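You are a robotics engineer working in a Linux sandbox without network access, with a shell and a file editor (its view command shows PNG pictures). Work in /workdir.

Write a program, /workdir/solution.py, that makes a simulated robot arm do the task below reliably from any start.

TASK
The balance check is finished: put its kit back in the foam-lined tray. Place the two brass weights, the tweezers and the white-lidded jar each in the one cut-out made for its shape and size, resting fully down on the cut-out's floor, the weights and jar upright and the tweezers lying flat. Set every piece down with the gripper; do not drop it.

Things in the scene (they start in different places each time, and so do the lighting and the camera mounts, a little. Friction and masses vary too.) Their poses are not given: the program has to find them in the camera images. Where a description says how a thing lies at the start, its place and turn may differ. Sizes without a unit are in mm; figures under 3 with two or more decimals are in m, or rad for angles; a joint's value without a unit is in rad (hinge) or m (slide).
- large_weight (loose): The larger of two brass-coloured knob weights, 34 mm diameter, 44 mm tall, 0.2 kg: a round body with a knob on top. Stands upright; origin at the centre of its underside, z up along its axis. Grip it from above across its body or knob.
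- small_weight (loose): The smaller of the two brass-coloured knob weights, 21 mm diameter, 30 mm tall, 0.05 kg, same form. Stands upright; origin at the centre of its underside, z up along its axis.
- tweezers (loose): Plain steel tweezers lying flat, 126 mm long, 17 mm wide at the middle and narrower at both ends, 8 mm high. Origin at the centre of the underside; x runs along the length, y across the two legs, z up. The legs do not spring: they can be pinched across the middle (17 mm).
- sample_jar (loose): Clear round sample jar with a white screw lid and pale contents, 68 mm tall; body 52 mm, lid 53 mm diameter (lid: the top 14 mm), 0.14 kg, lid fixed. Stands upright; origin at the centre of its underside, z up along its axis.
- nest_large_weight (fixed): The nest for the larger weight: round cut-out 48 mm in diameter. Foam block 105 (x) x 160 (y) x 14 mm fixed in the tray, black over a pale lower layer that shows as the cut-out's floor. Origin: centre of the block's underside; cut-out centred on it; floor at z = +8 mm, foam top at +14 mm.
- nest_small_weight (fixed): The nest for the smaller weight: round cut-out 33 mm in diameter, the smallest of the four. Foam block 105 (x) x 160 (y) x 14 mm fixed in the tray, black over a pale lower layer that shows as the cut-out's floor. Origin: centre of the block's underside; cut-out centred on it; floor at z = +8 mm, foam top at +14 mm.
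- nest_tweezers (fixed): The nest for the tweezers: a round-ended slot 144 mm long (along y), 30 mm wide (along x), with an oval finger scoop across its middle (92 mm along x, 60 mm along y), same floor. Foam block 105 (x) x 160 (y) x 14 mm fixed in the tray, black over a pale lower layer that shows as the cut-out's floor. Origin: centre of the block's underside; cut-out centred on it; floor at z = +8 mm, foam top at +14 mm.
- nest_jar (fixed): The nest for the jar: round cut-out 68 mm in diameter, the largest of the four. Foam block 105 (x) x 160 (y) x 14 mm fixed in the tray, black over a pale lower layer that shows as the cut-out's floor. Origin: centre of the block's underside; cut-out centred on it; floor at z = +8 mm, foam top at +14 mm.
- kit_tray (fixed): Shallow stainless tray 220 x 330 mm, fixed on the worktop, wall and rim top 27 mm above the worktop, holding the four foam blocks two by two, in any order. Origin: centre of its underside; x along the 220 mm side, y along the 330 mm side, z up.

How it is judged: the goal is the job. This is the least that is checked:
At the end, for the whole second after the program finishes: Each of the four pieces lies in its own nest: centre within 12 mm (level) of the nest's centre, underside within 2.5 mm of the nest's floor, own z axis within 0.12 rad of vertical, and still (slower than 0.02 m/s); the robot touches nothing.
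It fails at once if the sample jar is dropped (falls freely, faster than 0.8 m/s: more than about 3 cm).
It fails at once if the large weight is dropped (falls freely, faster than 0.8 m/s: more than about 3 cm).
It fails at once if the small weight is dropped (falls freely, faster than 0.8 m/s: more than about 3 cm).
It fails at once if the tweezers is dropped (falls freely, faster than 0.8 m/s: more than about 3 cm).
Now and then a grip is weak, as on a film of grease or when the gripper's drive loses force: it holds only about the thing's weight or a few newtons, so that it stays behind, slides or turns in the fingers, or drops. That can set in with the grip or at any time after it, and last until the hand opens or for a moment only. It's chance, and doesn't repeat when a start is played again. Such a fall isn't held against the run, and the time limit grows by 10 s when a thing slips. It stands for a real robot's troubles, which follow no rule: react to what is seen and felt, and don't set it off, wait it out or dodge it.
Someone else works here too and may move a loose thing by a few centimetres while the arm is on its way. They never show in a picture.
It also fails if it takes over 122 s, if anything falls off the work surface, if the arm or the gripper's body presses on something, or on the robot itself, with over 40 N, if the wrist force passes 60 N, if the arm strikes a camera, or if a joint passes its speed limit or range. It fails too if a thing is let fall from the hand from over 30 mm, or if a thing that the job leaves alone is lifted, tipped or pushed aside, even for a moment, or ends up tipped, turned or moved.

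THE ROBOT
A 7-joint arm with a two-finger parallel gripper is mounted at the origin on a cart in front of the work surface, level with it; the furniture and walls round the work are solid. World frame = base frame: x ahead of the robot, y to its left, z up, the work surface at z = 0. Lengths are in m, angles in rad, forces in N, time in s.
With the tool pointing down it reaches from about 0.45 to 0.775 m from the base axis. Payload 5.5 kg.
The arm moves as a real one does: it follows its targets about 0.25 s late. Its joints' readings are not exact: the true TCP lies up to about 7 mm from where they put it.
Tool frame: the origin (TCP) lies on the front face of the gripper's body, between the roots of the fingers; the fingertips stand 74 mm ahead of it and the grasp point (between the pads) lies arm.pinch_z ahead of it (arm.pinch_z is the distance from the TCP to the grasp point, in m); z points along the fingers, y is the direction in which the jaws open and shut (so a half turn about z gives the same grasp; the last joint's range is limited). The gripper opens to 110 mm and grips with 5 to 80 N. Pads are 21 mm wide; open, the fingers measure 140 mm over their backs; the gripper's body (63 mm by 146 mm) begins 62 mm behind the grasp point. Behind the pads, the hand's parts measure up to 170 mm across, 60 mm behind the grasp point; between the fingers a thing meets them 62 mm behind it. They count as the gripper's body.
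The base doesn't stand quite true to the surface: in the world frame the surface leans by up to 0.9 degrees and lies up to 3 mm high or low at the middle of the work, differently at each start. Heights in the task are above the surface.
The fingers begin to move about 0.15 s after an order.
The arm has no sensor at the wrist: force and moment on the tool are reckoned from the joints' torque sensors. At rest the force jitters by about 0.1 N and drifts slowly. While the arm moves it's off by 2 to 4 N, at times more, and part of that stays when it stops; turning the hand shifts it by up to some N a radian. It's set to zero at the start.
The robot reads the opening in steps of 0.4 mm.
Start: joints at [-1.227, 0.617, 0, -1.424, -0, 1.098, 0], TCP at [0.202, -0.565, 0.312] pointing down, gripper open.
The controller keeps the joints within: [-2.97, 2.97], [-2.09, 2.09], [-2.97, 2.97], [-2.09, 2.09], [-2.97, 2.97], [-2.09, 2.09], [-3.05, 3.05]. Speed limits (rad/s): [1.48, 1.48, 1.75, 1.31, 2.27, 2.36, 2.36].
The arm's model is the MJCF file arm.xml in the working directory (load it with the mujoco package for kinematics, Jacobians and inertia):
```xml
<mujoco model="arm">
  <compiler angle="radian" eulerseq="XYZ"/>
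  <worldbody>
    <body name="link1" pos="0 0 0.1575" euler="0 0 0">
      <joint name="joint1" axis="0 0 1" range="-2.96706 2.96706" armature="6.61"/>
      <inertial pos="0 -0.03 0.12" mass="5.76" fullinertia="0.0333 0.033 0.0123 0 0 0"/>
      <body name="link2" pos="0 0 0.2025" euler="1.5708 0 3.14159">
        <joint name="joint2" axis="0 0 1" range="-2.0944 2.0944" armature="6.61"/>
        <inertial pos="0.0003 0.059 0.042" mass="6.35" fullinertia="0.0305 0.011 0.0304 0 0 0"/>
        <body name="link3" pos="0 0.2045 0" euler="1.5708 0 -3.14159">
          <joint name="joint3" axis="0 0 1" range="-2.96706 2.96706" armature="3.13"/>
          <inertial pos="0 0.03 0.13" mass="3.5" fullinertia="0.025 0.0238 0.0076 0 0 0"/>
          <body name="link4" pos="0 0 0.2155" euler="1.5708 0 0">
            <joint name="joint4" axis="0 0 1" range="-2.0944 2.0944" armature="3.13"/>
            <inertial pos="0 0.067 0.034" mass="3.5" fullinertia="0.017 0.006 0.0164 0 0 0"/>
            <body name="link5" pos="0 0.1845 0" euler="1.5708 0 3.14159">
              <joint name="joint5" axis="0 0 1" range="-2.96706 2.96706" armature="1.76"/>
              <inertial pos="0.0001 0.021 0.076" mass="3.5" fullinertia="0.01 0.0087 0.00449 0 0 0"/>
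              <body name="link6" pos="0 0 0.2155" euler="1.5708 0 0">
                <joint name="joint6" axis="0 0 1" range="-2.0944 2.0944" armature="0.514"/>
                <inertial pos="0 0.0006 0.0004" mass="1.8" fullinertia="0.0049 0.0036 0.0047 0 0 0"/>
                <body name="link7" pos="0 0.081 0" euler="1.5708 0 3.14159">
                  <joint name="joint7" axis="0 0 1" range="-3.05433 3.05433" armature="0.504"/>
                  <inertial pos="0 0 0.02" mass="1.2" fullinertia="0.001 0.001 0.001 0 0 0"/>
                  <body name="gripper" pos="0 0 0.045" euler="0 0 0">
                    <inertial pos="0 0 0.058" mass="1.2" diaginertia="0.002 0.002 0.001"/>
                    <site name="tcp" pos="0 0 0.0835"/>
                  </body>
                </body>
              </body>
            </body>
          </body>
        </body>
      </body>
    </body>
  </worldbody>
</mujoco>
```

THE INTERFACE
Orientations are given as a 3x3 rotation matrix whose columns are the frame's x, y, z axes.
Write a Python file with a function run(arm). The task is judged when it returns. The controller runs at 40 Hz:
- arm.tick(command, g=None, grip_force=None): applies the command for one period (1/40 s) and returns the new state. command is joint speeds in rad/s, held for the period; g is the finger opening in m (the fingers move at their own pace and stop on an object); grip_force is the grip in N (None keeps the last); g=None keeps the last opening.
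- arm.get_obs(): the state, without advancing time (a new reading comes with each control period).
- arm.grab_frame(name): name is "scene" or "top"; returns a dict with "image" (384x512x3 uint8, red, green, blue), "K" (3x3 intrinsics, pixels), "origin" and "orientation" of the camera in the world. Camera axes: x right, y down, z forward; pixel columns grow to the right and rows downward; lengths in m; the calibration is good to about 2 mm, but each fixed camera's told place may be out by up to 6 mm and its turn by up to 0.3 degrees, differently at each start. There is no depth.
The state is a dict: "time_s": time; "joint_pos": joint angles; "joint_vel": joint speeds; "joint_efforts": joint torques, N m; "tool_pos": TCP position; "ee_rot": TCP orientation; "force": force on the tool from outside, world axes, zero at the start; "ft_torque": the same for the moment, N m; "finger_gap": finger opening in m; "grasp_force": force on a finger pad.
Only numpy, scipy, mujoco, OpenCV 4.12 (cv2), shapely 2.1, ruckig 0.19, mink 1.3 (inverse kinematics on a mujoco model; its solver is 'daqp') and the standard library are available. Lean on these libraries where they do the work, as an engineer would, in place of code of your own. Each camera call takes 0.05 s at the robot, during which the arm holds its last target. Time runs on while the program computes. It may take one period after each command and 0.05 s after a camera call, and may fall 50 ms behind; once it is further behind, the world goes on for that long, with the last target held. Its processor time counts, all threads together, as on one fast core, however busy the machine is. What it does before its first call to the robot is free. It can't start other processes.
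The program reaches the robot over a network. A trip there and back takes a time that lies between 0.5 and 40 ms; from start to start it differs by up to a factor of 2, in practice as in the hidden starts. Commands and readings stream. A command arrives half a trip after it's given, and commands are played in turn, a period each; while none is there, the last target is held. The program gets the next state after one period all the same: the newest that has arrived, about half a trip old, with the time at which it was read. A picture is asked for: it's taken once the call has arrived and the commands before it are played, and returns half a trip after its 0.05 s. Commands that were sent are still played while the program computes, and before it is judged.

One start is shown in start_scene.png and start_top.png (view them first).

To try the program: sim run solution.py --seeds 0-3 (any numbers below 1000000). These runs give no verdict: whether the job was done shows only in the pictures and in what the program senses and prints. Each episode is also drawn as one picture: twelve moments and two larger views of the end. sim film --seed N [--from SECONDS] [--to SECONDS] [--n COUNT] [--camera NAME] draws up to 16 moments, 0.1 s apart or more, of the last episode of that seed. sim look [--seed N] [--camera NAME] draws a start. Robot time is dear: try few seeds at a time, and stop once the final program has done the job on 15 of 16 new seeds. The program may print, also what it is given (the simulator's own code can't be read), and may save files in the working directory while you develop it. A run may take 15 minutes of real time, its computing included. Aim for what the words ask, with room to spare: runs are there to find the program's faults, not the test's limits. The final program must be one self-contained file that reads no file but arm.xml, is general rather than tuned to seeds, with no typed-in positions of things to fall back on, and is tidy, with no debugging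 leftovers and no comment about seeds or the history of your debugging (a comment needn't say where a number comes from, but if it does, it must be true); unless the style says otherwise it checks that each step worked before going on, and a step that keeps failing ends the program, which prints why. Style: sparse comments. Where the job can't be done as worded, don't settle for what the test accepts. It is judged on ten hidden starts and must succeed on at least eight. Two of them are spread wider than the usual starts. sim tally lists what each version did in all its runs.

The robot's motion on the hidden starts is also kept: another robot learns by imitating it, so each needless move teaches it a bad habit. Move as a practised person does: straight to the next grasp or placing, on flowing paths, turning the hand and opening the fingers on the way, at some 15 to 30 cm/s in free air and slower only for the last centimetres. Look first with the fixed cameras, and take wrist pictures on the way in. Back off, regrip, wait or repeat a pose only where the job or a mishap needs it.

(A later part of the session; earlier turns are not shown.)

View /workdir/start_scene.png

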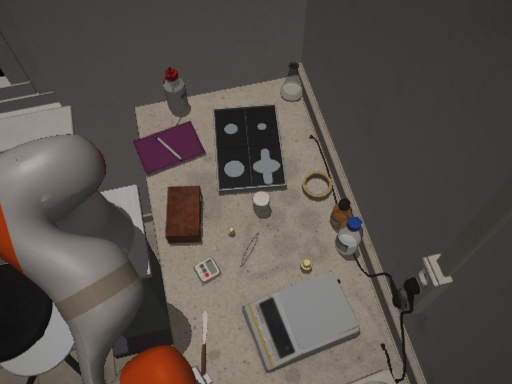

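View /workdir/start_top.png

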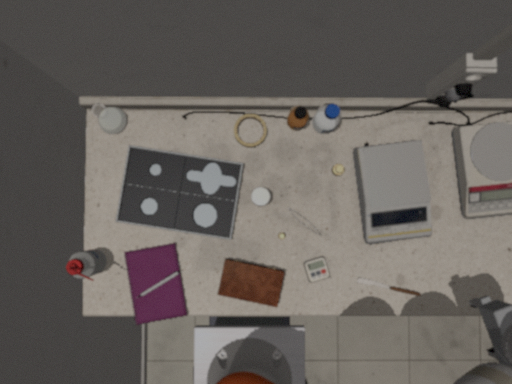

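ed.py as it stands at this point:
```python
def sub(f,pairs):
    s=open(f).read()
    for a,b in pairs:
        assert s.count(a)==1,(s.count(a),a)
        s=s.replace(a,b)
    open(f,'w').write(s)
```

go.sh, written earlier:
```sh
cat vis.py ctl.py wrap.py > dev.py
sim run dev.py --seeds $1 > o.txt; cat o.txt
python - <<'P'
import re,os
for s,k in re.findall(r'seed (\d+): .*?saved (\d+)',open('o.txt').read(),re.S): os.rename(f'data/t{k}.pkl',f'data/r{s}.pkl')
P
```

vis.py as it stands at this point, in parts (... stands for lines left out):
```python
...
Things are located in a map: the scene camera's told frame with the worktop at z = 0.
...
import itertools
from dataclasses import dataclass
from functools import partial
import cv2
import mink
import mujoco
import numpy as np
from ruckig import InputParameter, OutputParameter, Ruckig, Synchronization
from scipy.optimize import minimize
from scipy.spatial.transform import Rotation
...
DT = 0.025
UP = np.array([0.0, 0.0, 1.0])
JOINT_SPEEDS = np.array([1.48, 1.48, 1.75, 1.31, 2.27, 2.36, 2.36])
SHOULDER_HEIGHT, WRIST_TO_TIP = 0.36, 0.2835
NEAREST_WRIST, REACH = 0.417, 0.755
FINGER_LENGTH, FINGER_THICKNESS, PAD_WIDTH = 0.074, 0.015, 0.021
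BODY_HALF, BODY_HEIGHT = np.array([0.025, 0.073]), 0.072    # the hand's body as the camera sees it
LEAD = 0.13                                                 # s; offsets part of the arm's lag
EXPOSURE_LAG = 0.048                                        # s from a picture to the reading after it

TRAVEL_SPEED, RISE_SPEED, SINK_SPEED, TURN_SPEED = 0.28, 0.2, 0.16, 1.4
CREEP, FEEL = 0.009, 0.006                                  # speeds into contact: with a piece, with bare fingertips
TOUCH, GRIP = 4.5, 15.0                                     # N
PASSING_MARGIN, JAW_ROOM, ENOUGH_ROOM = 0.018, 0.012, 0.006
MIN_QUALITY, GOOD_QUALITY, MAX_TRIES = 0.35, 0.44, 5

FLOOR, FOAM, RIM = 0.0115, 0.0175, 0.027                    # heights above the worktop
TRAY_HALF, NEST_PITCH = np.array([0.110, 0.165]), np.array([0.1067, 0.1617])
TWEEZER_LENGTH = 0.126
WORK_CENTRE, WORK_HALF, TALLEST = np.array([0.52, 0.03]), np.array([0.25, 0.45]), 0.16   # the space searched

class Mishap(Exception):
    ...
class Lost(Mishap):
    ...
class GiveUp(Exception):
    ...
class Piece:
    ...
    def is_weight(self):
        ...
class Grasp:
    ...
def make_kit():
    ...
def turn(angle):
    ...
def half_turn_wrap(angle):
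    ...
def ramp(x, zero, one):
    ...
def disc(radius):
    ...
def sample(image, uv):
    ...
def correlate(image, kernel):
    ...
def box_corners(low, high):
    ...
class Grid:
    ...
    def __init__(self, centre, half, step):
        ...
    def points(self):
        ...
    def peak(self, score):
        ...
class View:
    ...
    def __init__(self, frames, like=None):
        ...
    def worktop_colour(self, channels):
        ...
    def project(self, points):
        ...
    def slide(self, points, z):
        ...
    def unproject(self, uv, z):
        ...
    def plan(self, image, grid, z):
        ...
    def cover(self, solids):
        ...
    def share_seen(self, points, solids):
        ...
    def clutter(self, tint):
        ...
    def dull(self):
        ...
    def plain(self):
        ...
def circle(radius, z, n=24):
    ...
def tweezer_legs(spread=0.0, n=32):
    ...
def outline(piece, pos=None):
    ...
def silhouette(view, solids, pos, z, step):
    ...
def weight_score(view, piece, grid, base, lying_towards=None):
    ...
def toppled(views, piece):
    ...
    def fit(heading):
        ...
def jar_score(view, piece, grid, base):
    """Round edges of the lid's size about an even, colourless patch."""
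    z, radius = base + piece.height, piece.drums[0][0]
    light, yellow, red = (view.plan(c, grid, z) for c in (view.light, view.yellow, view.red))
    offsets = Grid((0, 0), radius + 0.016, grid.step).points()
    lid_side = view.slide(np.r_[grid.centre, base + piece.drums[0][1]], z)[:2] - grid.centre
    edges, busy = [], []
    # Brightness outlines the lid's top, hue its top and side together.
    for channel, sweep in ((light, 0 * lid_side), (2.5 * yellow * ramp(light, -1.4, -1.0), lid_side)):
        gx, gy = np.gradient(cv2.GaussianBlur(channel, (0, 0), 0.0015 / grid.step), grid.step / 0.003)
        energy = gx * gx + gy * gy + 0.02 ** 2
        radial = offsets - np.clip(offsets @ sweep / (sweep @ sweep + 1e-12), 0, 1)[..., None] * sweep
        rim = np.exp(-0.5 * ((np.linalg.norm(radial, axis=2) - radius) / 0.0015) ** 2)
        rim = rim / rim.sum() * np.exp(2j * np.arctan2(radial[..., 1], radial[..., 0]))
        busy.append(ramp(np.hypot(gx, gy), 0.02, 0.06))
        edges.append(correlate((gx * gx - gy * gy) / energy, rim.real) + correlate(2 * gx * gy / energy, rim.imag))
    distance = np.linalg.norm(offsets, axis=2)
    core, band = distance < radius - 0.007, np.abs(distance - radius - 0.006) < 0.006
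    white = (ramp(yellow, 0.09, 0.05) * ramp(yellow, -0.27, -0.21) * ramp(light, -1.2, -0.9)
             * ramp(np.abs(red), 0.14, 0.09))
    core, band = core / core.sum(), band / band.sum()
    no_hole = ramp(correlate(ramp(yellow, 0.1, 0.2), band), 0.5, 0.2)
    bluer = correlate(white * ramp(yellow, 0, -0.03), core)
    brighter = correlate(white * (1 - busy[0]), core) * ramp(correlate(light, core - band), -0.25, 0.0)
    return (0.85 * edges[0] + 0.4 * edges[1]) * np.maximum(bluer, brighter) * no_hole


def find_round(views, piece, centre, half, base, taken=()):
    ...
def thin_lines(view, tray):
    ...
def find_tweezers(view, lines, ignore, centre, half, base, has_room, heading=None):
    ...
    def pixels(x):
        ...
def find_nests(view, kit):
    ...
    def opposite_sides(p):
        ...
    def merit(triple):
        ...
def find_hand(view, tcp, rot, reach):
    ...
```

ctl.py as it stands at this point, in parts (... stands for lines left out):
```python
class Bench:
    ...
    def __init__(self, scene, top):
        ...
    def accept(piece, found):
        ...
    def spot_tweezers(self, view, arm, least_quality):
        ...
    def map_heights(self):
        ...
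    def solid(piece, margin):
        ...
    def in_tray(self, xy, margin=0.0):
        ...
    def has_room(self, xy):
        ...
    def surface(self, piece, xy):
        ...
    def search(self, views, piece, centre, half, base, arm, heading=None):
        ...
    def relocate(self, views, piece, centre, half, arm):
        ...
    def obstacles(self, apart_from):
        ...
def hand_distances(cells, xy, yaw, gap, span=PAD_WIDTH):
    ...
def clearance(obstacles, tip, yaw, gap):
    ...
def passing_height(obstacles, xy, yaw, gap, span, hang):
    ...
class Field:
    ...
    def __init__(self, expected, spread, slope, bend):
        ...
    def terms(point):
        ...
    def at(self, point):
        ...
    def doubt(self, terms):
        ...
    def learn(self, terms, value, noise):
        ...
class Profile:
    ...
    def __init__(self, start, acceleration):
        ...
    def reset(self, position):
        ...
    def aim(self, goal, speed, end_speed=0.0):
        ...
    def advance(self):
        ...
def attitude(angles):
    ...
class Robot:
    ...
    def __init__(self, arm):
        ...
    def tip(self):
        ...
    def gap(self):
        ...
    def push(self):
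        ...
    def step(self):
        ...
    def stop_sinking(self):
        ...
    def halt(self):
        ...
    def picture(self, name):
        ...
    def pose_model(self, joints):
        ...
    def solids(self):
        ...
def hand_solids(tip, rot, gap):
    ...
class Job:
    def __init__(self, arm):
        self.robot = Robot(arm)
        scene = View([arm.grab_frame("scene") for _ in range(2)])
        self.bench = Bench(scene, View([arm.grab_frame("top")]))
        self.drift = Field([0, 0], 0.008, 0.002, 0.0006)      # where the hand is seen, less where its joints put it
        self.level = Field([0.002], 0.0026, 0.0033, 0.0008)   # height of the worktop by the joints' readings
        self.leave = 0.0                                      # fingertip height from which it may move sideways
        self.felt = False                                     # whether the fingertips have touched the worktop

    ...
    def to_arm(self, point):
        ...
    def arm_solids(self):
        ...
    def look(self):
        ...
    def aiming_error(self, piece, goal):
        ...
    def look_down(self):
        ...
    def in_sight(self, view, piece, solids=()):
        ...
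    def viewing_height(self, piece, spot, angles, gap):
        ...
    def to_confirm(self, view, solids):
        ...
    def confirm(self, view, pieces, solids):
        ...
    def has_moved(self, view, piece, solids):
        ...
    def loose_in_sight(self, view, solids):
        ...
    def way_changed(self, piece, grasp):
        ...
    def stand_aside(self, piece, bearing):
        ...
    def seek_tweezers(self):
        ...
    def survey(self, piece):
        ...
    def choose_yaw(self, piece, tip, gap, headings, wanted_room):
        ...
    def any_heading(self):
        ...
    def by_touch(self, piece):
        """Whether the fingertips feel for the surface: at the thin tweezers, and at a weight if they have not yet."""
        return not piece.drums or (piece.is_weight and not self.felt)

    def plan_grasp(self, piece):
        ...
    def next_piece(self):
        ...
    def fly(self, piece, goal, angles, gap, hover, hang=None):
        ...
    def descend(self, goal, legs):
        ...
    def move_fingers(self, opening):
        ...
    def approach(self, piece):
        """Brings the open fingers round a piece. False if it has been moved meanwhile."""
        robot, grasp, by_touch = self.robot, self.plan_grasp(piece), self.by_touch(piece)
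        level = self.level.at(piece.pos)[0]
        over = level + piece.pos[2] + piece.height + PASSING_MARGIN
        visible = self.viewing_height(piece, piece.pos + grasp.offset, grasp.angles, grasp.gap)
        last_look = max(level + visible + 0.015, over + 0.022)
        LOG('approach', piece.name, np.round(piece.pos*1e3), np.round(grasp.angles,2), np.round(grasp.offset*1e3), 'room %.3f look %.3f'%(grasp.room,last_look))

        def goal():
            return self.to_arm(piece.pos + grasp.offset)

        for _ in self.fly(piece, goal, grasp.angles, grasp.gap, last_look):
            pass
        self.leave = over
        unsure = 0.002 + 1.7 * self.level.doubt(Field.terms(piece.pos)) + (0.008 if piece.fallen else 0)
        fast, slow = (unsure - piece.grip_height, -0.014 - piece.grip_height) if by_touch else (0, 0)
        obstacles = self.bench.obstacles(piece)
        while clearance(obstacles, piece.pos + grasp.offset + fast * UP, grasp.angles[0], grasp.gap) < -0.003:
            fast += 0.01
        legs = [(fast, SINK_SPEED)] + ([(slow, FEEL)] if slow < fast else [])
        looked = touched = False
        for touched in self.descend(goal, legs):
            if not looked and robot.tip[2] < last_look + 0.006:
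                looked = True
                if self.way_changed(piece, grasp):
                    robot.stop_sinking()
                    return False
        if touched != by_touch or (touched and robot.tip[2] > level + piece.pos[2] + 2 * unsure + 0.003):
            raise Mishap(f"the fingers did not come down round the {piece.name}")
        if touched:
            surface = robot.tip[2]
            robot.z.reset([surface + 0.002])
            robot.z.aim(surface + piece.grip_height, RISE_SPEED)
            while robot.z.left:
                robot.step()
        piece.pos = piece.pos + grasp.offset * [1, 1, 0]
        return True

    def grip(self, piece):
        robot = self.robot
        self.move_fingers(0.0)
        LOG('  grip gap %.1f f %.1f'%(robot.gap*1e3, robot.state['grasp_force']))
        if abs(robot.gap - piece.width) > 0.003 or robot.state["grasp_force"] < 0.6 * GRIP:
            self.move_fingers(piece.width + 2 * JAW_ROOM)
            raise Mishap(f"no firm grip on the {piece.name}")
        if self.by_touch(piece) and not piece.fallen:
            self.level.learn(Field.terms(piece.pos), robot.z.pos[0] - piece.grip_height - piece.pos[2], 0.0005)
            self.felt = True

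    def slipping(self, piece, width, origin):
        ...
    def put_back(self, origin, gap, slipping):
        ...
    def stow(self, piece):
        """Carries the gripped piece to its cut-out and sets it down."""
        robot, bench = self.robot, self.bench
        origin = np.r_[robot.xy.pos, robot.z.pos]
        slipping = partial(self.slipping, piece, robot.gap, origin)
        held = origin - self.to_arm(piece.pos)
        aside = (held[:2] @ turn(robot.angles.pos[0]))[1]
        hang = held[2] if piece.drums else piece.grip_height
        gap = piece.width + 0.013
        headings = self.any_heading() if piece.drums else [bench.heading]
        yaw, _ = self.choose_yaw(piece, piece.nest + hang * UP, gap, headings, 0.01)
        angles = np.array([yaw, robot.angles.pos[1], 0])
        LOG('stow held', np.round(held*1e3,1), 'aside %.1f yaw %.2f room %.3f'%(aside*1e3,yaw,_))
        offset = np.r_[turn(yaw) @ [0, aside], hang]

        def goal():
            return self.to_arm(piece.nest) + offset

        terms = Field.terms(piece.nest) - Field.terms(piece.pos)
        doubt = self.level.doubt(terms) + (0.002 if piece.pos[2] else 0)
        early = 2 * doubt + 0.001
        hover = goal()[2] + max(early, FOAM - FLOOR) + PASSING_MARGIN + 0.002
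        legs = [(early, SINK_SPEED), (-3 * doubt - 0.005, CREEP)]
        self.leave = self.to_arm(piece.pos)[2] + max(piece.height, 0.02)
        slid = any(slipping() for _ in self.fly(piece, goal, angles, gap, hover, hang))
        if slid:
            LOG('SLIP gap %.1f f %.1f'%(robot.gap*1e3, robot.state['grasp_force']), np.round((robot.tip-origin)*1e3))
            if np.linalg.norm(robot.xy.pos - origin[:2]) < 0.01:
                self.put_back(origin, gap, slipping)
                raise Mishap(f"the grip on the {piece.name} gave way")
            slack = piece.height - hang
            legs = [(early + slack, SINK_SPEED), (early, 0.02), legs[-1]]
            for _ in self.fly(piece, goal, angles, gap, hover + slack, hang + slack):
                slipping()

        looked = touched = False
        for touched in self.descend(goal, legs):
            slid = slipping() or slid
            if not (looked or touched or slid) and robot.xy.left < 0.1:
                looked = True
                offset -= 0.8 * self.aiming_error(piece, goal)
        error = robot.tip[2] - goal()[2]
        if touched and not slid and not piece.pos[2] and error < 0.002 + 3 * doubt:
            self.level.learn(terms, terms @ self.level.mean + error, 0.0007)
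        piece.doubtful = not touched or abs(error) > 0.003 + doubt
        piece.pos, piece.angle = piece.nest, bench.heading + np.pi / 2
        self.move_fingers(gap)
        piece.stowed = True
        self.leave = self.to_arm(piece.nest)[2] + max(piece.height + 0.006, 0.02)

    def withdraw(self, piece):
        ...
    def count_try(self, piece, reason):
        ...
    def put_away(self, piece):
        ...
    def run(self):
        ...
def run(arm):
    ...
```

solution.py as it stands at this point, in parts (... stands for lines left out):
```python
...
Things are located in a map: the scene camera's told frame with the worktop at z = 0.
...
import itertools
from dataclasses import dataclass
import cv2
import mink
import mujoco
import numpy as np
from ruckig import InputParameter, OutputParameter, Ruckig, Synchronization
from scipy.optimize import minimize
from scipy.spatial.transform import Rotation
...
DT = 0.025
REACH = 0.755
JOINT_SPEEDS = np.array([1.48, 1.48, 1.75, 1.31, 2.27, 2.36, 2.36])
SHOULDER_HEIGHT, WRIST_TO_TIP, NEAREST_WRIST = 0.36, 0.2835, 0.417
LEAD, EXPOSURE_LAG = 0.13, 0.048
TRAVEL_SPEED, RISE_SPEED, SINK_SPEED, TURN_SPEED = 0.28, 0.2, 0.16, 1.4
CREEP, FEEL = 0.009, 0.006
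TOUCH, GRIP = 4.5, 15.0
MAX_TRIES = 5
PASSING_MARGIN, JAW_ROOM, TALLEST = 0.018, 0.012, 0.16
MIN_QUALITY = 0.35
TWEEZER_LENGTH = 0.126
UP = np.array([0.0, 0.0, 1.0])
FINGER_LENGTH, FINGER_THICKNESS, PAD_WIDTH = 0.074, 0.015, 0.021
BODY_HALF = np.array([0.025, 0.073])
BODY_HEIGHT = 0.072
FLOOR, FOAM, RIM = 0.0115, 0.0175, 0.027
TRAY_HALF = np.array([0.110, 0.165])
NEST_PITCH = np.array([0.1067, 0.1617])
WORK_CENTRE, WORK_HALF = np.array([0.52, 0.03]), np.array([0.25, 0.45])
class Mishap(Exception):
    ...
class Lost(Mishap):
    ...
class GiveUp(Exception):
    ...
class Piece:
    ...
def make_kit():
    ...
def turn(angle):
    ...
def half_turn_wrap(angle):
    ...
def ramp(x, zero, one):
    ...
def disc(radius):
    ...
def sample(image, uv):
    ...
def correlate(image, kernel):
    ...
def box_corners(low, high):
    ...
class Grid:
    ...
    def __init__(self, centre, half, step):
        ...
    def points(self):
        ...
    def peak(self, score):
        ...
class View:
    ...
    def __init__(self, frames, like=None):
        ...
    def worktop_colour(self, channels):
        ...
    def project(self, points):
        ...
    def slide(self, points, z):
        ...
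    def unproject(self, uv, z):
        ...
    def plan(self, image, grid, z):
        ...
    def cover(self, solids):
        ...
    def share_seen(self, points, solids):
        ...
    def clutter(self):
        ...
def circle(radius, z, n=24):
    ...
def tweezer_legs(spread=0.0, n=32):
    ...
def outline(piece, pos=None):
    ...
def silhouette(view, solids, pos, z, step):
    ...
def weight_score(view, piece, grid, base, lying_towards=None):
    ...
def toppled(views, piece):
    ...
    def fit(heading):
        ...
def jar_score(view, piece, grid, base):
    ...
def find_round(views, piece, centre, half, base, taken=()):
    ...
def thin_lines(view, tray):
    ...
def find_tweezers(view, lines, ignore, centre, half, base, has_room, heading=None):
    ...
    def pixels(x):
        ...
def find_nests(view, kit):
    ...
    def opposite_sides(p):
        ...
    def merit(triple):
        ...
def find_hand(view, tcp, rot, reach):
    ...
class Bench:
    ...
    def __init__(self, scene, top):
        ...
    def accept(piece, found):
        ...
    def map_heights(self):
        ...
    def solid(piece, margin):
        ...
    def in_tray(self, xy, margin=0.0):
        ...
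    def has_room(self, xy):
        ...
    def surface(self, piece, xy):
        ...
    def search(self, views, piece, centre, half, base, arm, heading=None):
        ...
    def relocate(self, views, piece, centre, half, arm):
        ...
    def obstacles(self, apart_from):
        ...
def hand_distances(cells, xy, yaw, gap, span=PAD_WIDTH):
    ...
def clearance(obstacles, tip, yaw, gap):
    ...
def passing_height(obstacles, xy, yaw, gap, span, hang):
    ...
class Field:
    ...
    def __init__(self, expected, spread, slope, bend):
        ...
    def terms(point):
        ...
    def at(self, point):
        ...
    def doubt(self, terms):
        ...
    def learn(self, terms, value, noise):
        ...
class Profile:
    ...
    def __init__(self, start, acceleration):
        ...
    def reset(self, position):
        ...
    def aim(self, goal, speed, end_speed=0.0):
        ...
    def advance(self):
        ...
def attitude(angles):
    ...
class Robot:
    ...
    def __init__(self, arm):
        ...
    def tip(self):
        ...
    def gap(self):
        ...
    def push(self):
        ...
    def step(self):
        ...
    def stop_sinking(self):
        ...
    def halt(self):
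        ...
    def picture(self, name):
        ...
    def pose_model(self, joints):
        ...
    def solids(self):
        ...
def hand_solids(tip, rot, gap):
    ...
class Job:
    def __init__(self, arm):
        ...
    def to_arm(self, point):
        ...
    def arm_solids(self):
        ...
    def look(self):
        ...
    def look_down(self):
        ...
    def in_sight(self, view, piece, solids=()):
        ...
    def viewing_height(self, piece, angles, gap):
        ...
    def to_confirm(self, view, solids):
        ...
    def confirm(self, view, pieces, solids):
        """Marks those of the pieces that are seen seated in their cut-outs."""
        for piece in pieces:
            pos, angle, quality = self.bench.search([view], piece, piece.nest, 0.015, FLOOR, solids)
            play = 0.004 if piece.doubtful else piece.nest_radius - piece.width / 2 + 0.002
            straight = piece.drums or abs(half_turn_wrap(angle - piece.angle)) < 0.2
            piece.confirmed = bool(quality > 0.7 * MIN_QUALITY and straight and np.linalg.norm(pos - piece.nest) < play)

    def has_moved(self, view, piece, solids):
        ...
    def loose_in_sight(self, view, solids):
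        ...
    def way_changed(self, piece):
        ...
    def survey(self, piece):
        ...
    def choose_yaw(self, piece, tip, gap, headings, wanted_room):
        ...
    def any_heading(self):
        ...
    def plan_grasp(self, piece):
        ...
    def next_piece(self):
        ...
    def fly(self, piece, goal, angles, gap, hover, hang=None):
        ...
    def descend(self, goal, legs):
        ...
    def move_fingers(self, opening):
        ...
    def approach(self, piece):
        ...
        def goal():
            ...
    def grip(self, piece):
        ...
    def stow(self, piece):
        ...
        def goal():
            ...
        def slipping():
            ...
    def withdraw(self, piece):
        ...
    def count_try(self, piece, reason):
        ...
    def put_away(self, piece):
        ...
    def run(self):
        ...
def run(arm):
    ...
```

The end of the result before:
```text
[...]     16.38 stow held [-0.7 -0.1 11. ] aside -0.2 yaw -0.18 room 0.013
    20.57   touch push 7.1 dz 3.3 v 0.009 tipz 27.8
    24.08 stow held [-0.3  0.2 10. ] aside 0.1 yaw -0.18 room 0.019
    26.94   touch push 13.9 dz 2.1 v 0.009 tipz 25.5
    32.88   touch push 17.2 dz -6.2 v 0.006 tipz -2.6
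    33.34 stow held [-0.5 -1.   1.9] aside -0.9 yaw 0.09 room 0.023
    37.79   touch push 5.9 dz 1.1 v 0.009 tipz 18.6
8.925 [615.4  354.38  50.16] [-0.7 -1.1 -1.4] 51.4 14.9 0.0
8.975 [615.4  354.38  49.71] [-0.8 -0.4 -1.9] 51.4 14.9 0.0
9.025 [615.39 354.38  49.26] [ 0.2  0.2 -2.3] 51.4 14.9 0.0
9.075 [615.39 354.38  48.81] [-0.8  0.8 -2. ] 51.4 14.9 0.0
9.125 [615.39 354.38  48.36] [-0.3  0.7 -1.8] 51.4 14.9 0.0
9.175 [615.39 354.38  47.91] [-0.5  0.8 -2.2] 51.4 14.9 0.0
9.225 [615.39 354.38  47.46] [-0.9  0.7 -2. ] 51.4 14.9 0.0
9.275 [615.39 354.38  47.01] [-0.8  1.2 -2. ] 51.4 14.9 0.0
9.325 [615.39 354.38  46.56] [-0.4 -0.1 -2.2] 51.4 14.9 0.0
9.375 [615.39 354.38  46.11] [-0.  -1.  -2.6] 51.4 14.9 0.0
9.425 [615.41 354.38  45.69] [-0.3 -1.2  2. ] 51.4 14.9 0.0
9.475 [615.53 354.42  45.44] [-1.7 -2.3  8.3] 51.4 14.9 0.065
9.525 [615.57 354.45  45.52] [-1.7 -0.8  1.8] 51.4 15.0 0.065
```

```bash
cd /workdir; python - <<'E'
from ed import sub
sub('vis.py',[("0.35, 0.44, 5","0.35, 0.41, 5")])
sub('ctl.py',[("""        looked = touched = False
        for touched in self.descend(goal, legs):
            slid = slipping() or slid
""","""        looked = touched = False
        gaps, squeezes = [width], []
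        for touched in self.descend(goal, legs):
            slid = slipping() or slid
            gaps.append(robot.gap)
            squeezes.append(robot.state["grasp_force"])
"""),
("""        slipping = partial(self.slipping, piece, robot.gap, origin)
""","""        width = robot.gap
        slipping = partial(self.slipping, piece, width, origin)
"""),
("""        if touched and not slid and not piece.pos[2] and error < 0.002 + 3 * doubt:
            self.level.learn(terms, terms @ self.level.mean + error, 0.0007)
""","""        # A weak grip lets the fingers slide on after the piece has landed, so its height says nothing.
        firm = not slid and np.ptp(gaps) < 0.0006 and min(squeezes) > 0.95 * GRIP
        LOG('  firm', firm, '%.1f %.1f'%(np.ptp(gaps)*1e3,min(squeezes)))
        if touched and firm and not piece.pos[2] and abs(error) < 0.002 + 3 * doubt:
            self.level.learn(terms, terms @ self.level.mean + error, 0.0008)
"""),
("""            self.move_fingers(piece.width + 2 * JAW_ROOM)
            raise""","""            self.move_fingers(piece.width + 2 * JAW_ROOM)
            self.felt = False
            raise"""),
("# whether the fingertips have touched the worktop","# whether that height rests on a trusted touch"),
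("""        self.leave = 0.0                                      # fingertip height from which it may move sideways
        self.felt = False                                     # whether that height rests on a trusted touch
""","""        self.felt = False                                     # whether that height rests on a trusted touch
        self.leave = 0.0                                      # fingertip height from which it may move sideways
"""),
("at the thin tweezers, and at a weight if they have not yet.","at the thin tweezers, and at a weight while in doubt."),
])
E
bash go.sh 57,35,50,24
```

```text
seed 57: ran (35.68 s, 0.76 s of it while the program computed)
  peaks (forces smoothed over 0.04 s; joint_speed as a share of its limit): {'wrist_N': 11.66, 'joint_speed': 0.76}
  printed:
    0.00 spot [ 516. -277.    0.] 0.09 q 0.72
    0.00 approach jar [513. -36.   0.] [0.08 0.   0.  ] [ 0.  0. 28.] room 0.066 look 0.110
    6.33   touch push 5.3 dz 1.6 v 0.009 tipz 43.1
    6.33   firm True 0.0 14.9
    6.58 approach large weight [ 663. -109.    0.] [0.87 0.   0.  ] [ 0.  0. 11.] room 0.016 look 0.161
    10.34   touch push 9.5 dz -8.3 v 0.006 tipz 4.3
    10.89   check jar top [ 0.1 -0.6] -1.502 q 1.11 True
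    13.82   aim [ 0.5 -0.9] q 0.85
    15.47   touch push 4.8 dz -0.5 v 0.009 tipz 26.6
    15.47   firm True 0.0 15.0
    15.72 approach small weight [ 351. -261.   -0.] [0.47 0.   0.  ] [ 0.  0. 10.] room 0.021 look 0.076
    19.29   check large weight scene [-1.2 -1.5] -1.502 q 0.81 True
    22.44   aim [-0.5 -0.5] q 0.76
    23.77   touch push 5.2 dz 1.1 v 0.009 tipz 27.9
    23.77   firm True 0.0 15.0
    24.02 approach tweezers [ 516. -277.    0.] [-1.58  0.    0.  ] [ 0. 28.  2.] room 0.002 look 0.105
    28.03   touch push 5.9 dz 0.2 v 0.006 tipz 4.7
    28.18   check small weight scene [-1.1 -0. ] -1.502 q 0.76 True
    31.63   touch push 5.6 dz 0.2 v 0.009 tipz 18.3
    31.63   firm True 0.0 15.0
    32.59   check tweezers scene [-1.1  1.9] -0.036 q 0.54 True
    All four pieces are in their cut-outs.
    32.59 DONE
    TOP jar [ 0.1 -0.5] 1.12
    TOP large weight [-1.2 -4.6] 0.64
    TOP small weight [-1.2 -3.5] 0.52
    saved 3593165
seed 35: ran (37.64 s, 0.85 s of it while the program computed)
  peaks (forces smoothed over 0.04 s; joint_speed as a share of its limit): {'wrist_N': 22.89, 'joint_speed': 0.55}; upsets: ['sample_jar was moved 22 mm at 2.3 s']
  printed:
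    0.00 spot [ 662. -176.    0.] -1.50 q 0.72
    0.00 approach jar [514. -73.   0.] [-0.05  0.    0.  ] [ 0.  0. 28.] room 0.092 look 0.110
    3.12   relook jar [  3.5 -22.4   0. ] 0.000 q 0.84 tipz 0.104
    3.12 approach jar [517. -96.   0.] [-0.05  0.    0.  ] [ 0.  0. 28.] room 0.093 look 0.110
    7.78   touch push 6.4 dz 2.0 v 0.009 tipz 43.5
    7.78   firm True 0.0 15.0
    8.04 approach large weight [ 427. -251.    0.] [-0.05  0.    0.  ] [ 0.  0. 11.] room 0.042 look 0.086
    12.80   touch push 19.3 dz -11.3 v 0.006 tipz 1.7
    13.30   check jar scene [-0.5  1.8] 1.397 q 1.07 True
    16.31   aim [0.  0.5] q 0.80
    17.68   touch push 7.7 dz 3.7 v 0.009 tipz 28.3
    17.68   firm True 0.0 15.0
    17.93 approach small weight [ 520. -211.   -0.] [-0.05  0.    0.  ] [ 0.  0. 10.] room 0.074 look 0.072
    21.27   check large weight scene [0.7 3.4] 1.397 q 0.79 True
    23.32   aim [-0.1  2. ] q 0.74
    24.60   touch push 5.3 dz 1.7 v 0.009 tipz 25.1
    24.60   firm True 0.0 15.0
    24.85 approach tweezers [ 662. -176.    0.] [0.18 0.   0.  ] [-28.  -5.   2.] room 0.003 look 0.115
    27.06   relook tweezers [ 0.1 -2.   0. ] -0.011 q 0.65 tipz 0.112
    28.73   touch push 6.8 dz -0.7 v 0.006 tipz 3.1
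    28.94   check small weight top [-0.3 -2.6] 1.397 q 0.31 True
    32.97   touch push 11.3 dz 2.6 v 0.009 tipz 18.5
    32.97   firm True 0.0 15.0
    34.12   check tweezers scene [ 0.6 -2.8] 0.025 q 0.63 True
    All four pieces are in their cut-outs.
    34.12 DONE
    TOP jar [ 0.1 -1.9] 0.90
    TOP large weight [1.3 2.5] 0.60
    TOP small weight [-0.7 -2.4] 0.31
    saved 3551777
seed 50: ran (34.64 s, 0.56 s of it while the program computed)
  peaks (forces smoothed over 0.04 s; joint_speed as a share of its limit): {'wrist_N': 19.92, 'joint_speed': 0.81}
  printed:
    0.00 spot [ 448. -244.    0.] -0.51 q 0.74
    0.00 approach tweezers [ 448. -244.    0.] [1.06 0.   0.  ] [0. 0. 2.] room 0.007 look 0.140
    2.46   relook tweezers [ 0.6 -0.1  0. ] -0.008 q 0.48 tipz 0.139
    5.43   touch push 14.4 dz -4.4 v 0.006 tipz -0.4
    10.22   touch push 4.7 dz 0.0 v 0.009 tipz 16.0
    10.22   firm True 0.0 15.0
    10.47 approach jar [423. -91.   0.] [0.32 0.   0.  ] [ 0.  0. 28.] room 0.021 look 0.113
    13.55   check tweezers scene [-1.4  1.2] -0.045 q 0.60 True
    16.52   touch push 6.4 dz 0.2 v 0.009 tipz 41.3
    16.52   firm True 0.0 15.0
    16.77 approach large weight [ 488. -160.    0.] [0.06 0.   0.  ] [ 0.  0. 11.] room 1.000 look 0.084
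    19.46   check jar top [-0.4 -2.1] 1.382 q 1.09 True
    21.99   aim [1.5 1.3] q 0.85
    23.14   touch push 16.8 dz 1.6 v 0.009 tipz 26.4
    23.14   firm True 0.0 15.0
    23.39 approach small weight [678. -85.  -0.] [0.19 0.   0.  ] [ 0.  0. 10.] room -0.001 look 0.071
    27.11   check large weight top [-1.7 -2.4] 1.382 q 0.76 True
    29.08   aim [ 0.6 -0.1] q 0.78
    30.43   touch push 8.1 dz 0.8 v 0.009 tipz 24.1
    30.43   firm True 0.0 15.0
    31.39   check small weight scene [-1.9  0.9] 1.382 q 0.77 True
    All four pieces are in their cut-outs.
    31.39 DONE
    TOP jar [ 0.1 -1.9] 1.11
    TOP large weight [-1.6 -1.9] 0.76
    TOP small weight [-3.3 -2.5] 0.69
    saved 3562638
seed 24: ran (35.17 s, 0.51 s of it while the program computed)
  peaks (forces smoothed over 0.04 s; joint_speed as a share of its limit): {'wrist_N': 16.78, 'joint_speed': 0.83}; upsets: ['sample_jar was moved 35 mm at 2.0 s']
  printed:
    0.00 spot [ 409. -263.    0.] -0.34 q 0.75
    0.00 approach tweezers [ 409. -263.    0.] [1.23 0.   0.  ] [ 5. 13.  2.] room 0.015 look 0.115
    2.37   relook tweezers [-0.5  0.2  0. ] -0.003 q 0.38 tipz 0.110
    5.20   touch push 10.0 dz -4.2 v 0.006 tipz -0.2
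    8.68   touch push 6.3 dz 4.7 v 0.009 tipz 20.0
    8.68   firm True 0.0 15.0
    8.81   relook jar [-29.4 -15.1   0. ] 0.000 q 0.57 tipz 0.020
    8.93 approach jar [ 458. -138.    0.] [0.01 0.   0.  ] [ 0.  0. 28.] room 0.034 look 0.119
    11.67   check tweezers scene [-1.7  0.7] 0.048 q 0.75 True
    15.59   touch push 13.0 dz 0.5 v 0.009 tipz 47.3
    15.59   firm True 0.0 15.1
    15.85 approach large weight [ 514. -257.    0.] [-0.13  0.    0.  ] [ 0.  0. 11.] room 0.027 look 0.084
    19.43   check jar scene [-3.1 -2.4] 1.565 q 1.03 True
    21.81   aim [-1.  -1.7] q 0.82
    23.31   touch push 12.3 dz -0.8 v 0.009 tipz 27.1
    23.31   firm True 0.0 14.9
    23.56 approach small weight [ 641. -111.   -0.] [-1.17  0.    0.  ] [ 0.  0. 10.] room 0.017 look 0.073
    26.35   check large weight top [-1.1 -0.9] 1.565 q 0.39 True
    29.10   aim [-0.6  1. ] q 0.64
    30.57   touch push 7.2 dz -0.3 v 0.009 tipz 29.3
    30.57   firm True 0.0 15.0
    31.51   check small weight scene [ 0.4 -1. ] 1.565 q 0.81 True
    All four pieces are in their cut-outs.
    31.51 DONE
    TOP jar [-4.3 -2. ] 0.99
    TOP large weight [-0.8 -1.2] 0.38
    TOP small weight [-0.3 -2.4] 0.38
    saved 3499101
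seed 24 drawn, picture: /workdir/pics/film_109_24.png
seed 35 drawn, picture: /workdir/pics/film_109_35.png
seed 50 drawn, picture: /workdir/pics/film_109_50.png
seed 57 drawn, picture: /workdir/pics/film_109_57.png
4 run
```

```bash
cd /workdir; python - <<'E'
from ed import sub
sub('ctl.py',[("""            piece.confirmed = bool(quality > 0.7 * MIN_QUALITY and straight and np.linalg.norm(pos - piece.nest) < play)
""","""            off = np.linalg.norm(pos - piece.nest)
            if quality > 0.7 * MIN_QUALITY and straight and off < play:
                piece.confirmed = True
                print(f"Seen in its cut-out: {piece.name}, {1000 * off:.0f} mm off centre.")
""")])
sub('vis.py',[("edges, busy = [], []","edges, slopes = [], []"),("busy.append(ramp(np.hypot(gx, gy), 0.02, 0.06))","slopes.append(np.hypot(gx, gy))"),("(1 - busy[0])","ramp(slopes[0], 0.06, 0.02)"),
('"""Round edges of the lid\'s size about an even, colourless patch."""','"""Round edges of the lid\'s size about a colourless patch that is bluer or brighter than the worktop."""')])
E
cat vis.py ctl.py | grep -v "LOG(" > solution.py; python -m py_compile solution.py; python -m pyflakes solution.py 2>&1 | head; awk 'length>120{print FILENAME":"FNR": "length}' solution.py; wc -l solution.py; grep -n -i -e seed -e debug solution.py; sed -n '/^class Job/,$p' solution.py
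```

```text
1206 solution.py
class Job:
    def __init__(self, arm):
        self.robot = Robot(arm)
        scene = View([arm.grab_frame("scene") for _ in range(2)])
        self.bench = Bench(scene, View([arm.grab_frame("top")]))
        self.drift = Field([0, 0], 0.008, 0.002, 0.0006)      # where the hand is seen, less where its joints put it
        self.level = Field([0.002], 0.0026, 0.0033, 0.0008)   # height of the worktop by the joints' readings
        self.felt = False                                     # whether that height rests on a trusted touch
        self.leave = 0.0                                      # fingertip height from which it may move sideways

    # ---- seeing

    def to_arm(self, point):
        there = self.bench.scene.slide(point, point[2] + self.level.at(point)[0])
        return there - np.r_[self.drift.at(point), 0]

    def arm_solids(self):
        shift = np.r_[self.drift.at(self.robot.tip), 0]
        return [solid + shift for solid in self.robot.solids()]

    def look(self):
        """Takes a scene picture and learns from the hand in it. Returns it and where the fingertips were."""
        frame, tcp, rot = self.robot.picture("scene")
        view = View([frame], self.bench.scene)
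        terms, expected = Field.terms(tcp), tcp + np.r_[self.drift.at(tcp), 0]
        if found := find_hand(view, expected, rot, min(3 + 600 * self.drift.doubt(terms), 6.5)):
            shift, error = found
            seen = view.unproject(view.project(expected) + shift, tcp[2])
            speed = np.hypot(np.linalg.norm(self.robot.xy.vel), self.robot.z.vel[0])
            self.drift.learn(terms, (seen - tcp)[:2], 0.0003 + 0.0028 * error + 0.003 * speed)
        return view, tcp + FINGER_LENGTH * rot[:, 2]

    def aiming_error(self, piece, goal):
        """Takes a picture on the way down: how far off a carried weight would land at goal()."""
        view, tip = self.look()
        if piece.is_weight:
            expected = piece.nest + tip - goal()
            pos, _, quality = find_round([view], piece, expected, 0.009, expected[2])
            if quality > 0.6:
                return pos - expected
        return np.zeros(3)

    def look_down(self):
        return View([self.robot.picture("top")[0]], self.bench.top)

    def in_sight(self, view, piece, solids=()):
        distance = np.linalg.norm(piece.pos - view.origin)
        nearer = [self.bench.solid(p, 0) for p in self.bench.kit[1:] if np.linalg.norm(p.pos - view.origin) < distance]
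        return view.share_seen(outline(piece), [*solids, *nearer]) > (0.88 if piece.drums else 0.78)

    def viewing_height(self, piece, spot, angles, gap):
        """Lowest fingertip height over a spot at which the scene camera sees a piece."""
        rot = attitude(angles)
        for z in piece.pos[2] + piece.height + np.arange(0.005, 0.12, 0.005):
            if self.in_sight(self.bench.scene, piece, hand_solids(np.r_[spot[:2], z], rot, gap)):
                break
        return z

    def to_confirm(self, view, solids):
        return [p for p in self.bench.kit if p.stowed and not p.confirmed and self.in_sight(view, p, solids)]

    def confirm(self, view, pieces, solids):
        """Marks those of the pieces that are seen seated in their cut-outs."""
        for piece in pieces:
            pos, angle, quality = self.bench.search([view], piece, piece.nest, 0.015, FLOOR, solids)
            play = 0.004 if piece.doubtful else piece.nest_radius - piece.width / 2 + 0.002
            straight = piece.drums or abs(half_turn_wrap(angle - piece.angle)) < 0.2
            off = np.linalg.norm(pos - piece.nest)
            if quality > 0.7 * MIN_QUALITY and straight and off < play:
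                piece.confirmed = True
                print(f"Seen in its cut-out: {piece.name}, {1000 * off:.0f} mm off centre.")

    def has_moved(self, view, piece, solids):
        """Looks for a loose piece near its last place and updates that. None if it is not seen."""
        pos, angle, quality = self.bench.relocate([view], piece, piece.pos, 0.055, solids)
        turned = not piece.drums and abs(half_turn_wrap(angle - piece.angle)) > 0.1
        if turned:
            unmoved = self.bench.search([view], piece, piece.pos, 0, piece.pos[2], solids, piece.angle)[2]
            if unmoved > max(0.2, 0.6 * quality):
                return False
        tolerance = (0.006 if piece.drums or piece.tries else 0.012, 0.006)
        moved = turned or np.linalg.norm((pos - piece.pos)[:2] @ turn(piece.angle) / tolerance) > 1
        if quality < MIN_QUALITY * (0.7 if moved else 0.4):
            return None
        if moved or (piece.drums and self.in_sight(view, piece, solids)):
            piece.pos, piece.angle = pos, angle
        return bool(moved)

    def loose_in_sight(self, view, solids):
        return [p for p in self.bench.kit if p.spotted and not p.stowed and self.in_sight(view, p, solids)]

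    def way_changed(self, piece, grasp):
        """The last look before a grasp: whether the piece or a neighbour has been moved."""
        view, solids = self.look()[0], self.arm_solids()
        moved = self.has_moved(view, piece, solids)
        if moved is None and (piece.drums or piece.tries):
            self.robot.stop_sinking()
            raise Lost(f"lost sight of the {piece.name}")
        neighbours = [p for p in self.loose_in_sight(view, solids)
                      if p is not piece and p.drums and np.linalg.norm(p.pos - piece.pos) < 0.11]
        if moved or not any([self.has_moved(view, p, solids) for p in neighbours]):
            return bool(moved)
        return clearance(self.bench.obstacles(piece), piece.pos + grasp.offset, grasp.angles[0], grasp.gap) < 0.008

    def stand_aside(self, piece, bearing):
        spot = np.r_[turn(bearing) @ [0.52, 0], 0.2]
        yaw = np.clip(self.robot.angles.pos[0], bearing - 1.3, bearing + 4.4)
        for _ in self.fly(piece, lambda: spot, np.array([yaw, 0, 0]), piece.width + 2 * JAW_ROOM, spot[2]):
            pass
        self.leave = 0.0
        return View([self.robot.picture("scene")[0]], self.bench.scene), self.arm_solids()

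    def seek_tweezers(self):
        for bearing in (0.5, -0.8):
            self.bench.spot_tweezers(*self.stand_aside(self.bench.kit[0], bearing), MIN_QUALITY)
            if self.bench.kit[0].spotted:
                return
        raise GiveUp("cannot find the tweezers")

    def survey(self, piece):
        """Swings the arm out of both cameras' way and finds a piece anew."""
        bench = self.bench
        for bearing in ([0.5] if piece.pos[1] < -0.03 else []) + [-1.0]:
            scene, solids = self.stand_aside(piece, bearing)
            views = [scene, self.look_down()]
            for view in views[:2 if piece.drums else 1]:
                self.confirm(view, self.to_confirm(view, solids), solids)
            if piece.confirmed:
                return
            found = bench.relocate(views, piece, WORK_CENTRE, WORK_HALF, solids)
            if found[2] > MIN_QUALITY:
                break
        bench.accept(piece, found)
        if piece.is_weight and toppled(views, piece):
            raise GiveUp(f"the {piece.name} lies on its side")
        piece.stowed = False

    # ---- planning

    def choose_yaw(self, piece, tip, gap, headings, wanted_room):
        """The cheapest reachable heading of the jaws, and the room the hand has there."""
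        obstacles, start = self.bench.obstacles(piece), self.robot.angles.pos[0]
        sight = tip - self.bench.scene.origin
        broadside = np.arctan2(sight[1], sight[0]) + np.pi / 2
        best = (np.inf,)
        for heading in headings:
            room = clearance(obstacles, tip, heading, gap)
            cost = 8 * max(1 - room / wanted_room, 0) ** 2 + 0.8 * half_turn_wrap(heading - broadside) ** 2
            for yaw in half_turn_wrap(heading) + np.pi * np.arange(-1, 2):
                if abs(yaw - np.arctan2(tip[1], tip[0]) - np.pi / 2) < 2.95:
                    best = min(best, (cost + 0.4 * abs(yaw - start), yaw, room))
        return best[1:]

    def any_heading(self):
        return self.robot.angles.pos[0] + np.arange(0, np.pi, np.pi / 24)

    def by_touch(self, piece):
        """Whether the fingertips feel for the surface: at the thin tweezers, and at a weight while in doubt."""
        return not piece.drums or (piece.is_weight and not self.felt)

    def plan_grasp(self, piece):
        lowest = piece.pos + (0 if self.by_touch(piece) else piece.grip_height) * UP
        options = [(JAW_ROOM, 0, 0), (0.6 * JAW_ROOM, 0, 0)]
        if not piece.drums:
            # Beside a tall thing the hand stands off, wide open, and one finger sweeps the tweezers to its middle.
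            options += itertools.product([0.6 * JAW_ROOM], (0.014, -0.014, 0.028, -0.028), (0, 0.1, -0.1))
        grasps = []
        for spare, sweep, skew in options:
            gap, offset = piece.width + 2 * (spare + abs(sweep)), np.r_[turn(piece.angle + skew) @ [0, sweep], 0]
            tip = lowest + offset
            headings = self.any_heading() if piece.drums else [piece.angle + skew + np.pi / 2]
            yaw, room = self.choose_yaw(piece, tip, gap, headings, 0.02)
            radius = np.hypot(*tip[:2])
            lean = max(NEAREST_WRIST + 0.003 - radius, 0) / WRIST_TO_TIP
            angles = np.r_[yaw, lean * np.array([-tip[1], tip[0]]) / radius @ turn(yaw)]
            grasps.append(Grasp(angles, gap, offset + piece.grip_height * UP, room))
            if room > ENOUGH_ROOM:
                break
        return max(grasps, key=lambda grasp: grasp.room)

    def next_piece(self):
        """The first piece of the kit, still out, that is in sight and that the hand has room to take."""
        tweezers, jar = self.bench.kit[:2]
        if jar.stowed and not tweezers.spotted:
            self.seek_tweezers()
        left = [piece for piece in self.bench.kit if piece.spotted and not piece.stowed]
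        roomy = (p for p in left if self.in_sight(self.bench.scene, p) and self.plan_grasp(p).room > ENOUGH_ROOM)
        return next(roomy, None) or max(left, key=lambda piece: self.plan_grasp(piece).room, default=None)

    # ---- moving

    def fly(self, piece, goal, angles, gap, hover, hang=None):
        """Arcs up, over what lies between and down to hover over goal(). Yields after each period.

        hang is how far the piece reaches below the fingertips, if it is being carried.
        """
        robot, obstacles = self.robot, self.bench.obstacles(piece)
        span = PAD_WIDTH if hang is None else max(piece.width, PAD_WIDTH) if piece.drums else TWEEZER_LENGTH
        start, end = np.r_[robot.xy.pos, robot.angles.pos[0]], np.r_[goal()[:2], angles[0]]
        length = np.linalg.norm((end - start)[:2])
        way = np.linspace(start, end, 3 + int(length / 0.025))
        to_end = np.linspace(length, 0, len(way))
        needed = np.array([passing_height(obstacles, w[:2], w[2], max(gap, robot.gap), span, hang or 0) for w in way])
        needed += self.level.at(end)[0]
        leave = max(self.leave, needed[to_end > length - 0.04].max())
        hover = max(hover, needed[to_end < 0.03].max())
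        under_way = False
        while True:
            under_way = under_way or robot.z.pos[0] + 0.12 * robot.z.vel[0] > leave - 0.002
            if under_way:
                robot.xy.aim(goal()[:2], TRAVEL_SPEED)
                robot.angles.aim(angles, TURN_SPEED)
                if hang is None:
                    robot.opening = gap
            distance = np.linalg.norm(goal()[:2] - robot.xy.pos)
            cruise = max(needed[to_end < distance + 0.03].max(), hover, 0 if under_way else leave)
            glide = hover + 0.12 * ((max(robot.xy.left, robot.angles.left) if under_way else 1) - 0.3)
            robot.z.aim(max(cruise, min(glide, max(robot.z.pos[0], cruise + 0.008))), RISE_SPEED)
            robot.step()
            yield
            left, above = max(robot.xy.left, robot.angles.left), robot.z.pos[0] - hover
            if under_way and above > -0.004 and left < 0.22 + np.clip(above / 0.25, 0, 0.1):
                return

    def descend(self, goal, legs):
        """Sinks onto goal() by legs of (height above it, speed). Yields whether the hand touches."""
        robot, level = self.robot, goal()[2]
        for (height, speed), (_, next_speed) in zip(legs, [*legs[1:], (0, 0.0)]):
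            if robot.z.pos[0] < level + height and next_speed:
                continue
            robot.z.aim(level + height, speed, -next_speed)
            while robot.z.left:
                robot.xy.aim(goal()[:2], 0.1)
                robot.step()
                if robot.push > (2 * TOUCH if speed > CREEP else TOUCH):
                    robot.stop_sinking()
                    yield True
                    return
                yield False

    def move_fingers(self, opening):
        """Opens or closes the hand, and uses the pause to check on the tray."""
        robot, bench = self.robot, self.bench
        robot.opening = opening
        for _ in range(3):
            robot.step()
        view, solids = self.look()[0], self.arm_solids()
        self.confirm(view, self.to_confirm(view, solids), solids)
        if opening:
            if not bench.kit[0].spotted:
                bench.spot_tweezers(view, solids, GOOD_QUALITY)
            for piece in self.loose_in_sight(view, solids):
                if np.linalg.norm(piece.pos - robot.tip) > 0.1:
                    self.has_moved(view, piece, solids)
        elif pieces := [piece for piece in self.to_confirm(bench.top, solids) if piece.drums]:
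            self.confirm(self.look_down(), pieces, solids)
        gaps = []
        while len(gaps) < 30:
            robot.step()
            gaps.append(robot.gap)
            squeezing = opening == 0 and robot.state["grasp_force"] > 0.6 * GRIP
            if abs(robot.gap - opening) < 0.003 or (squeezing and len(gaps) > 2 and np.ptp(gaps[-3:]) < 0.0005):
                return

    # ---- the steps

    def approach(self, piece):
        """Brings the open fingers round a piece. False if it has been moved meanwhile."""
        robot, grasp, by_touch = self.robot, self.plan_grasp(piece), self.by_touch(piece)
        level = self.level.at(piece.pos)[0]
        over = level + piece.pos[2] + piece.height + PASSING_MARGIN
        visible = self.viewing_height(piece, piece.pos + grasp.offset, grasp.angles, grasp.gap)
        last_look = max(level + visible + 0.015, over + 0.022)

        def goal():
            return self.to_arm(piece.pos + grasp.offset)

        for _ in self.fly(piece, goal, grasp.angles, grasp.gap, last_look):
            pass
        self.leave = over
        unsure = 0.002 + 1.7 * self.level.doubt(Field.terms(piece.pos)) + (0.008 if piece.fallen else 0)
        fast, slow = (unsure - piece.grip_height, -0.014 - piece.grip_height) if by_touch else (0, 0)
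        obstacles = self.bench.obstacles(piece)
        while clearance(obstacles, piece.pos + grasp.offset + fast * UP, grasp.angles[0], grasp.gap) < -0.003:
            fast += 0.01
        legs = [(fast, SINK_SPEED)] + ([(slow, FEEL)] if slow < fast else [])
        looked = touched = False
        for touched in self.descend(goal, legs):
            if not looked and robot.tip[2] < last_look + 0.006:
                looked = True
                if self.way_changed(piece, grasp):
                    robot.stop_sinking()
                    return False
        if touched != by_touch or (touched and robot.tip[2] > level + piece.pos[2] + 2 * unsure + 0.003):
            raise Mishap(f"the fingers did not come down round the {piece.name}")
        if touched:
            surface = robot.tip[2]
            robot.z.reset([surface + 0.002])
            robot.z.aim(surface + piece.grip_height, RISE_SPEED)
            while robot.z.left:
                robot.step()
        piece.pos = piece.pos + grasp.offset * [1, 1, 0]
        return True

    def grip(self, piece):
        robot = self.robot
        self.move_fingers(0.0)
        if abs(robot.gap - piece.width) > 0.003 or robot.state["grasp_force"] < 0.6 * GRIP:
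            self.move_fingers(piece.width + 2 * JAW_ROOM)
            self.felt = False
            raise Mishap(f"no firm grip on the {piece.name}")
        if self.by_touch(piece) and not piece.fallen:
            self.level.learn(Field.terms(piece.pos), robot.z.pos[0] - piece.grip_height - piece.pos[2], 0.0005)
            self.felt = True

    def slipping(self, piece, width, origin):
        """Whether a grip taken at this width and place is giving way. Raises once the hand is empty."""
        robot, squeeze = self.robot, self.robot.state["grasp_force"]
        if robot.gap < 0.4 * width and squeeze < 1:
            robot.xy.aim(robot.xy.pos + 0.25 * robot.xy.vel, TRAVEL_SPEED)
            robot.opening = piece.width + 2 * JAW_ROOM
            if np.linalg.norm(robot.tip[:2] - origin[:2]) < 0.015:
                raise Mishap(f"the {piece.name} stayed behind")
            piece.pos, piece.fallen = np.r_[robot.tip[:2], self.bench.surface(piece, robot.tip[:2])], True
            raise Lost(f"the {piece.name} fell from the hand")
        return abs(robot.gap - width) > 0.0009 or squeeze < 0.7 * GRIP

    def put_back(self, origin, gap, slipping):
        """Breaks off a lift and lets go where the piece was taken."""
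        self.robot.halt()
        for _ in range(4):
            self.robot.step()
            slipping()
        for _ in self.descend(lambda: origin, [(0.002, 0.025), (0, CREEP)]):
            slipping()
        self.move_fingers(gap)

    def stow(self, piece):
        """Carries the gripped piece to its cut-out and sets it down."""
        robot, bench = self.robot, self.bench
        origin = np.r_[robot.xy.pos, robot.z.pos]
        width = robot.gap
        slipping = partial(self.slipping, piece, width, origin)
        held = origin - self.to_arm(piece.pos)
        aside = (held[:2] @ turn(robot.angles.pos[0]))[1]
        hang = held[2] if piece.drums else piece.grip_height
        gap = piece.width + 0.013
        headings = self.any_heading() if piece.drums else [bench.heading]
        yaw, _ = self.choose_yaw(piece, piece.nest + hang * UP, gap, headings, 0.01)
        angles = np.array([yaw, robot.angles.pos[1], 0])
        offset = np.r_[turn(yaw) @ [0, aside], hang]

        def goal():
            return self.to_arm(piece.nest) + offset

        terms = Field.terms(piece.nest) - Field.terms(piece.pos)
        doubt = self.level.doubt(terms) + (0.002 if piece.pos[2] else 0)
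        early = 2 * doubt + 0.001
        hover = goal()[2] + max(early, FOAM - FLOOR) + PASSING_MARGIN + 0.002
        legs = [(early, SINK_SPEED), (-3 * doubt - 0.005, CREEP)]
        self.leave = self.to_arm(piece.pos)[2] + max(piece.height, 0.02)
        slid = any(slipping() for _ in self.fly(piece, goal, angles, gap, hover, hang))
        if slid:
            if np.linalg.norm(robot.xy.pos - origin[:2]) < 0.01:
                self.put_back(origin, gap, slipping)
                raise Mishap(f"the grip on the {piece.name} gave way")
            slack = piece.height - hang
            legs = [(early + slack, SINK_SPEED), (early, 0.02), legs[-1]]
            for _ in self.fly(piece, goal, angles, gap, hover + slack, hang + slack):
                slipping()

        looked = touched = False
        gaps, squeezes = [width], []
        for touched in self.descend(goal, legs):
            slid = slipping() or slid
            gaps.append(robot.gap)
            squeezes.append(robot.state["grasp_force"])
            if not (looked or touched or slid) and robot.xy.left < 0.1:
                looked = True
                offset -= 0.8 * self.aiming_error(piece, goal)
        error = robot.tip[2] - goal()[2]
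        # A weak grip lets the fingers slide on after the piece has landed, so its height says nothing.
        firm = not slid and np.ptp(gaps) < 0.0006 and min(squeezes) > 0.95 * GRIP
        if touched and firm and not piece.pos[2] and abs(error) < 0.002 + 3 * doubt:
            self.level.learn(terms, terms @ self.level.mean + error, 0.0008)
        piece.doubtful = not touched or abs(error) > 0.003 + doubt
        piece.pos, piece.angle = piece.nest, bench.heading + np.pi / 2
        self.move_fingers(gap)
        piece.stowed = True
        self.leave = self.to_arm(piece.nest)[2] + max(piece.height + 0.006, 0.02)

    def withdraw(self, piece):
        """Lifts the hand clear and looks at the tray."""
        robot = self.robot
        robot.z.aim(self.viewing_height(piece, piece.pos, robot.angles.pos, robot.gap) + 0.03, RISE_SPEED)
        while robot.z.left:
            robot.step()
        view, solids = self.look()[0], self.arm_solids()
        self.confirm(view, self.to_confirm(view, solids), solids)
        for other in self.to_confirm(view, solids):
            found = self.bench.relocate([view], other, other.nest, 0.02, solids)
            if found[2] > GOOD_QUALITY and not other.is_weight:
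                self.bench.accept(other, found)
                other.stowed = False

    def count_try(self, piece, reason):
        piece.tries += 1
        print(f"{self.robot.state['time_s']:.1f} s: {reason}")
        if piece.tries >= MAX_TRIES:
            raise GiveUp(f"{reason}, on try {piece.tries}")

    def put_away(self, piece):
        while not piece.stowed:
            try:
                if not any(self.approach(piece) for _ in range(4)):
                    raise Lost(f"no steady sighting of the {piece.name}")
                self.grip(piece)
                self.stow(piece)
            except Mishap as mishap:
                self.count_try(piece, mishap)
                if isinstance(mishap, Lost) or piece.tries > 2:
                    self.survey(piece)

    def run(self):
        while piece := self.next_piece():
            self.put_away(piece)
            if all(other.stowed for other in self.bench.kit):
                self.withdraw(piece)
                for other in self.bench.kit:
                    if other.stowed and not other.confirmed:
                        self.survey(other)
                    if not other.stowed:
                        self.count_try(other, f"found the {other.name} out of place")
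        print("All four pieces are in their cut-outs.")


def run(arm):
    try:
        Job(arm).run()
    except GiveUp as reason:
        print(f"Stopped: {reason}.")
```

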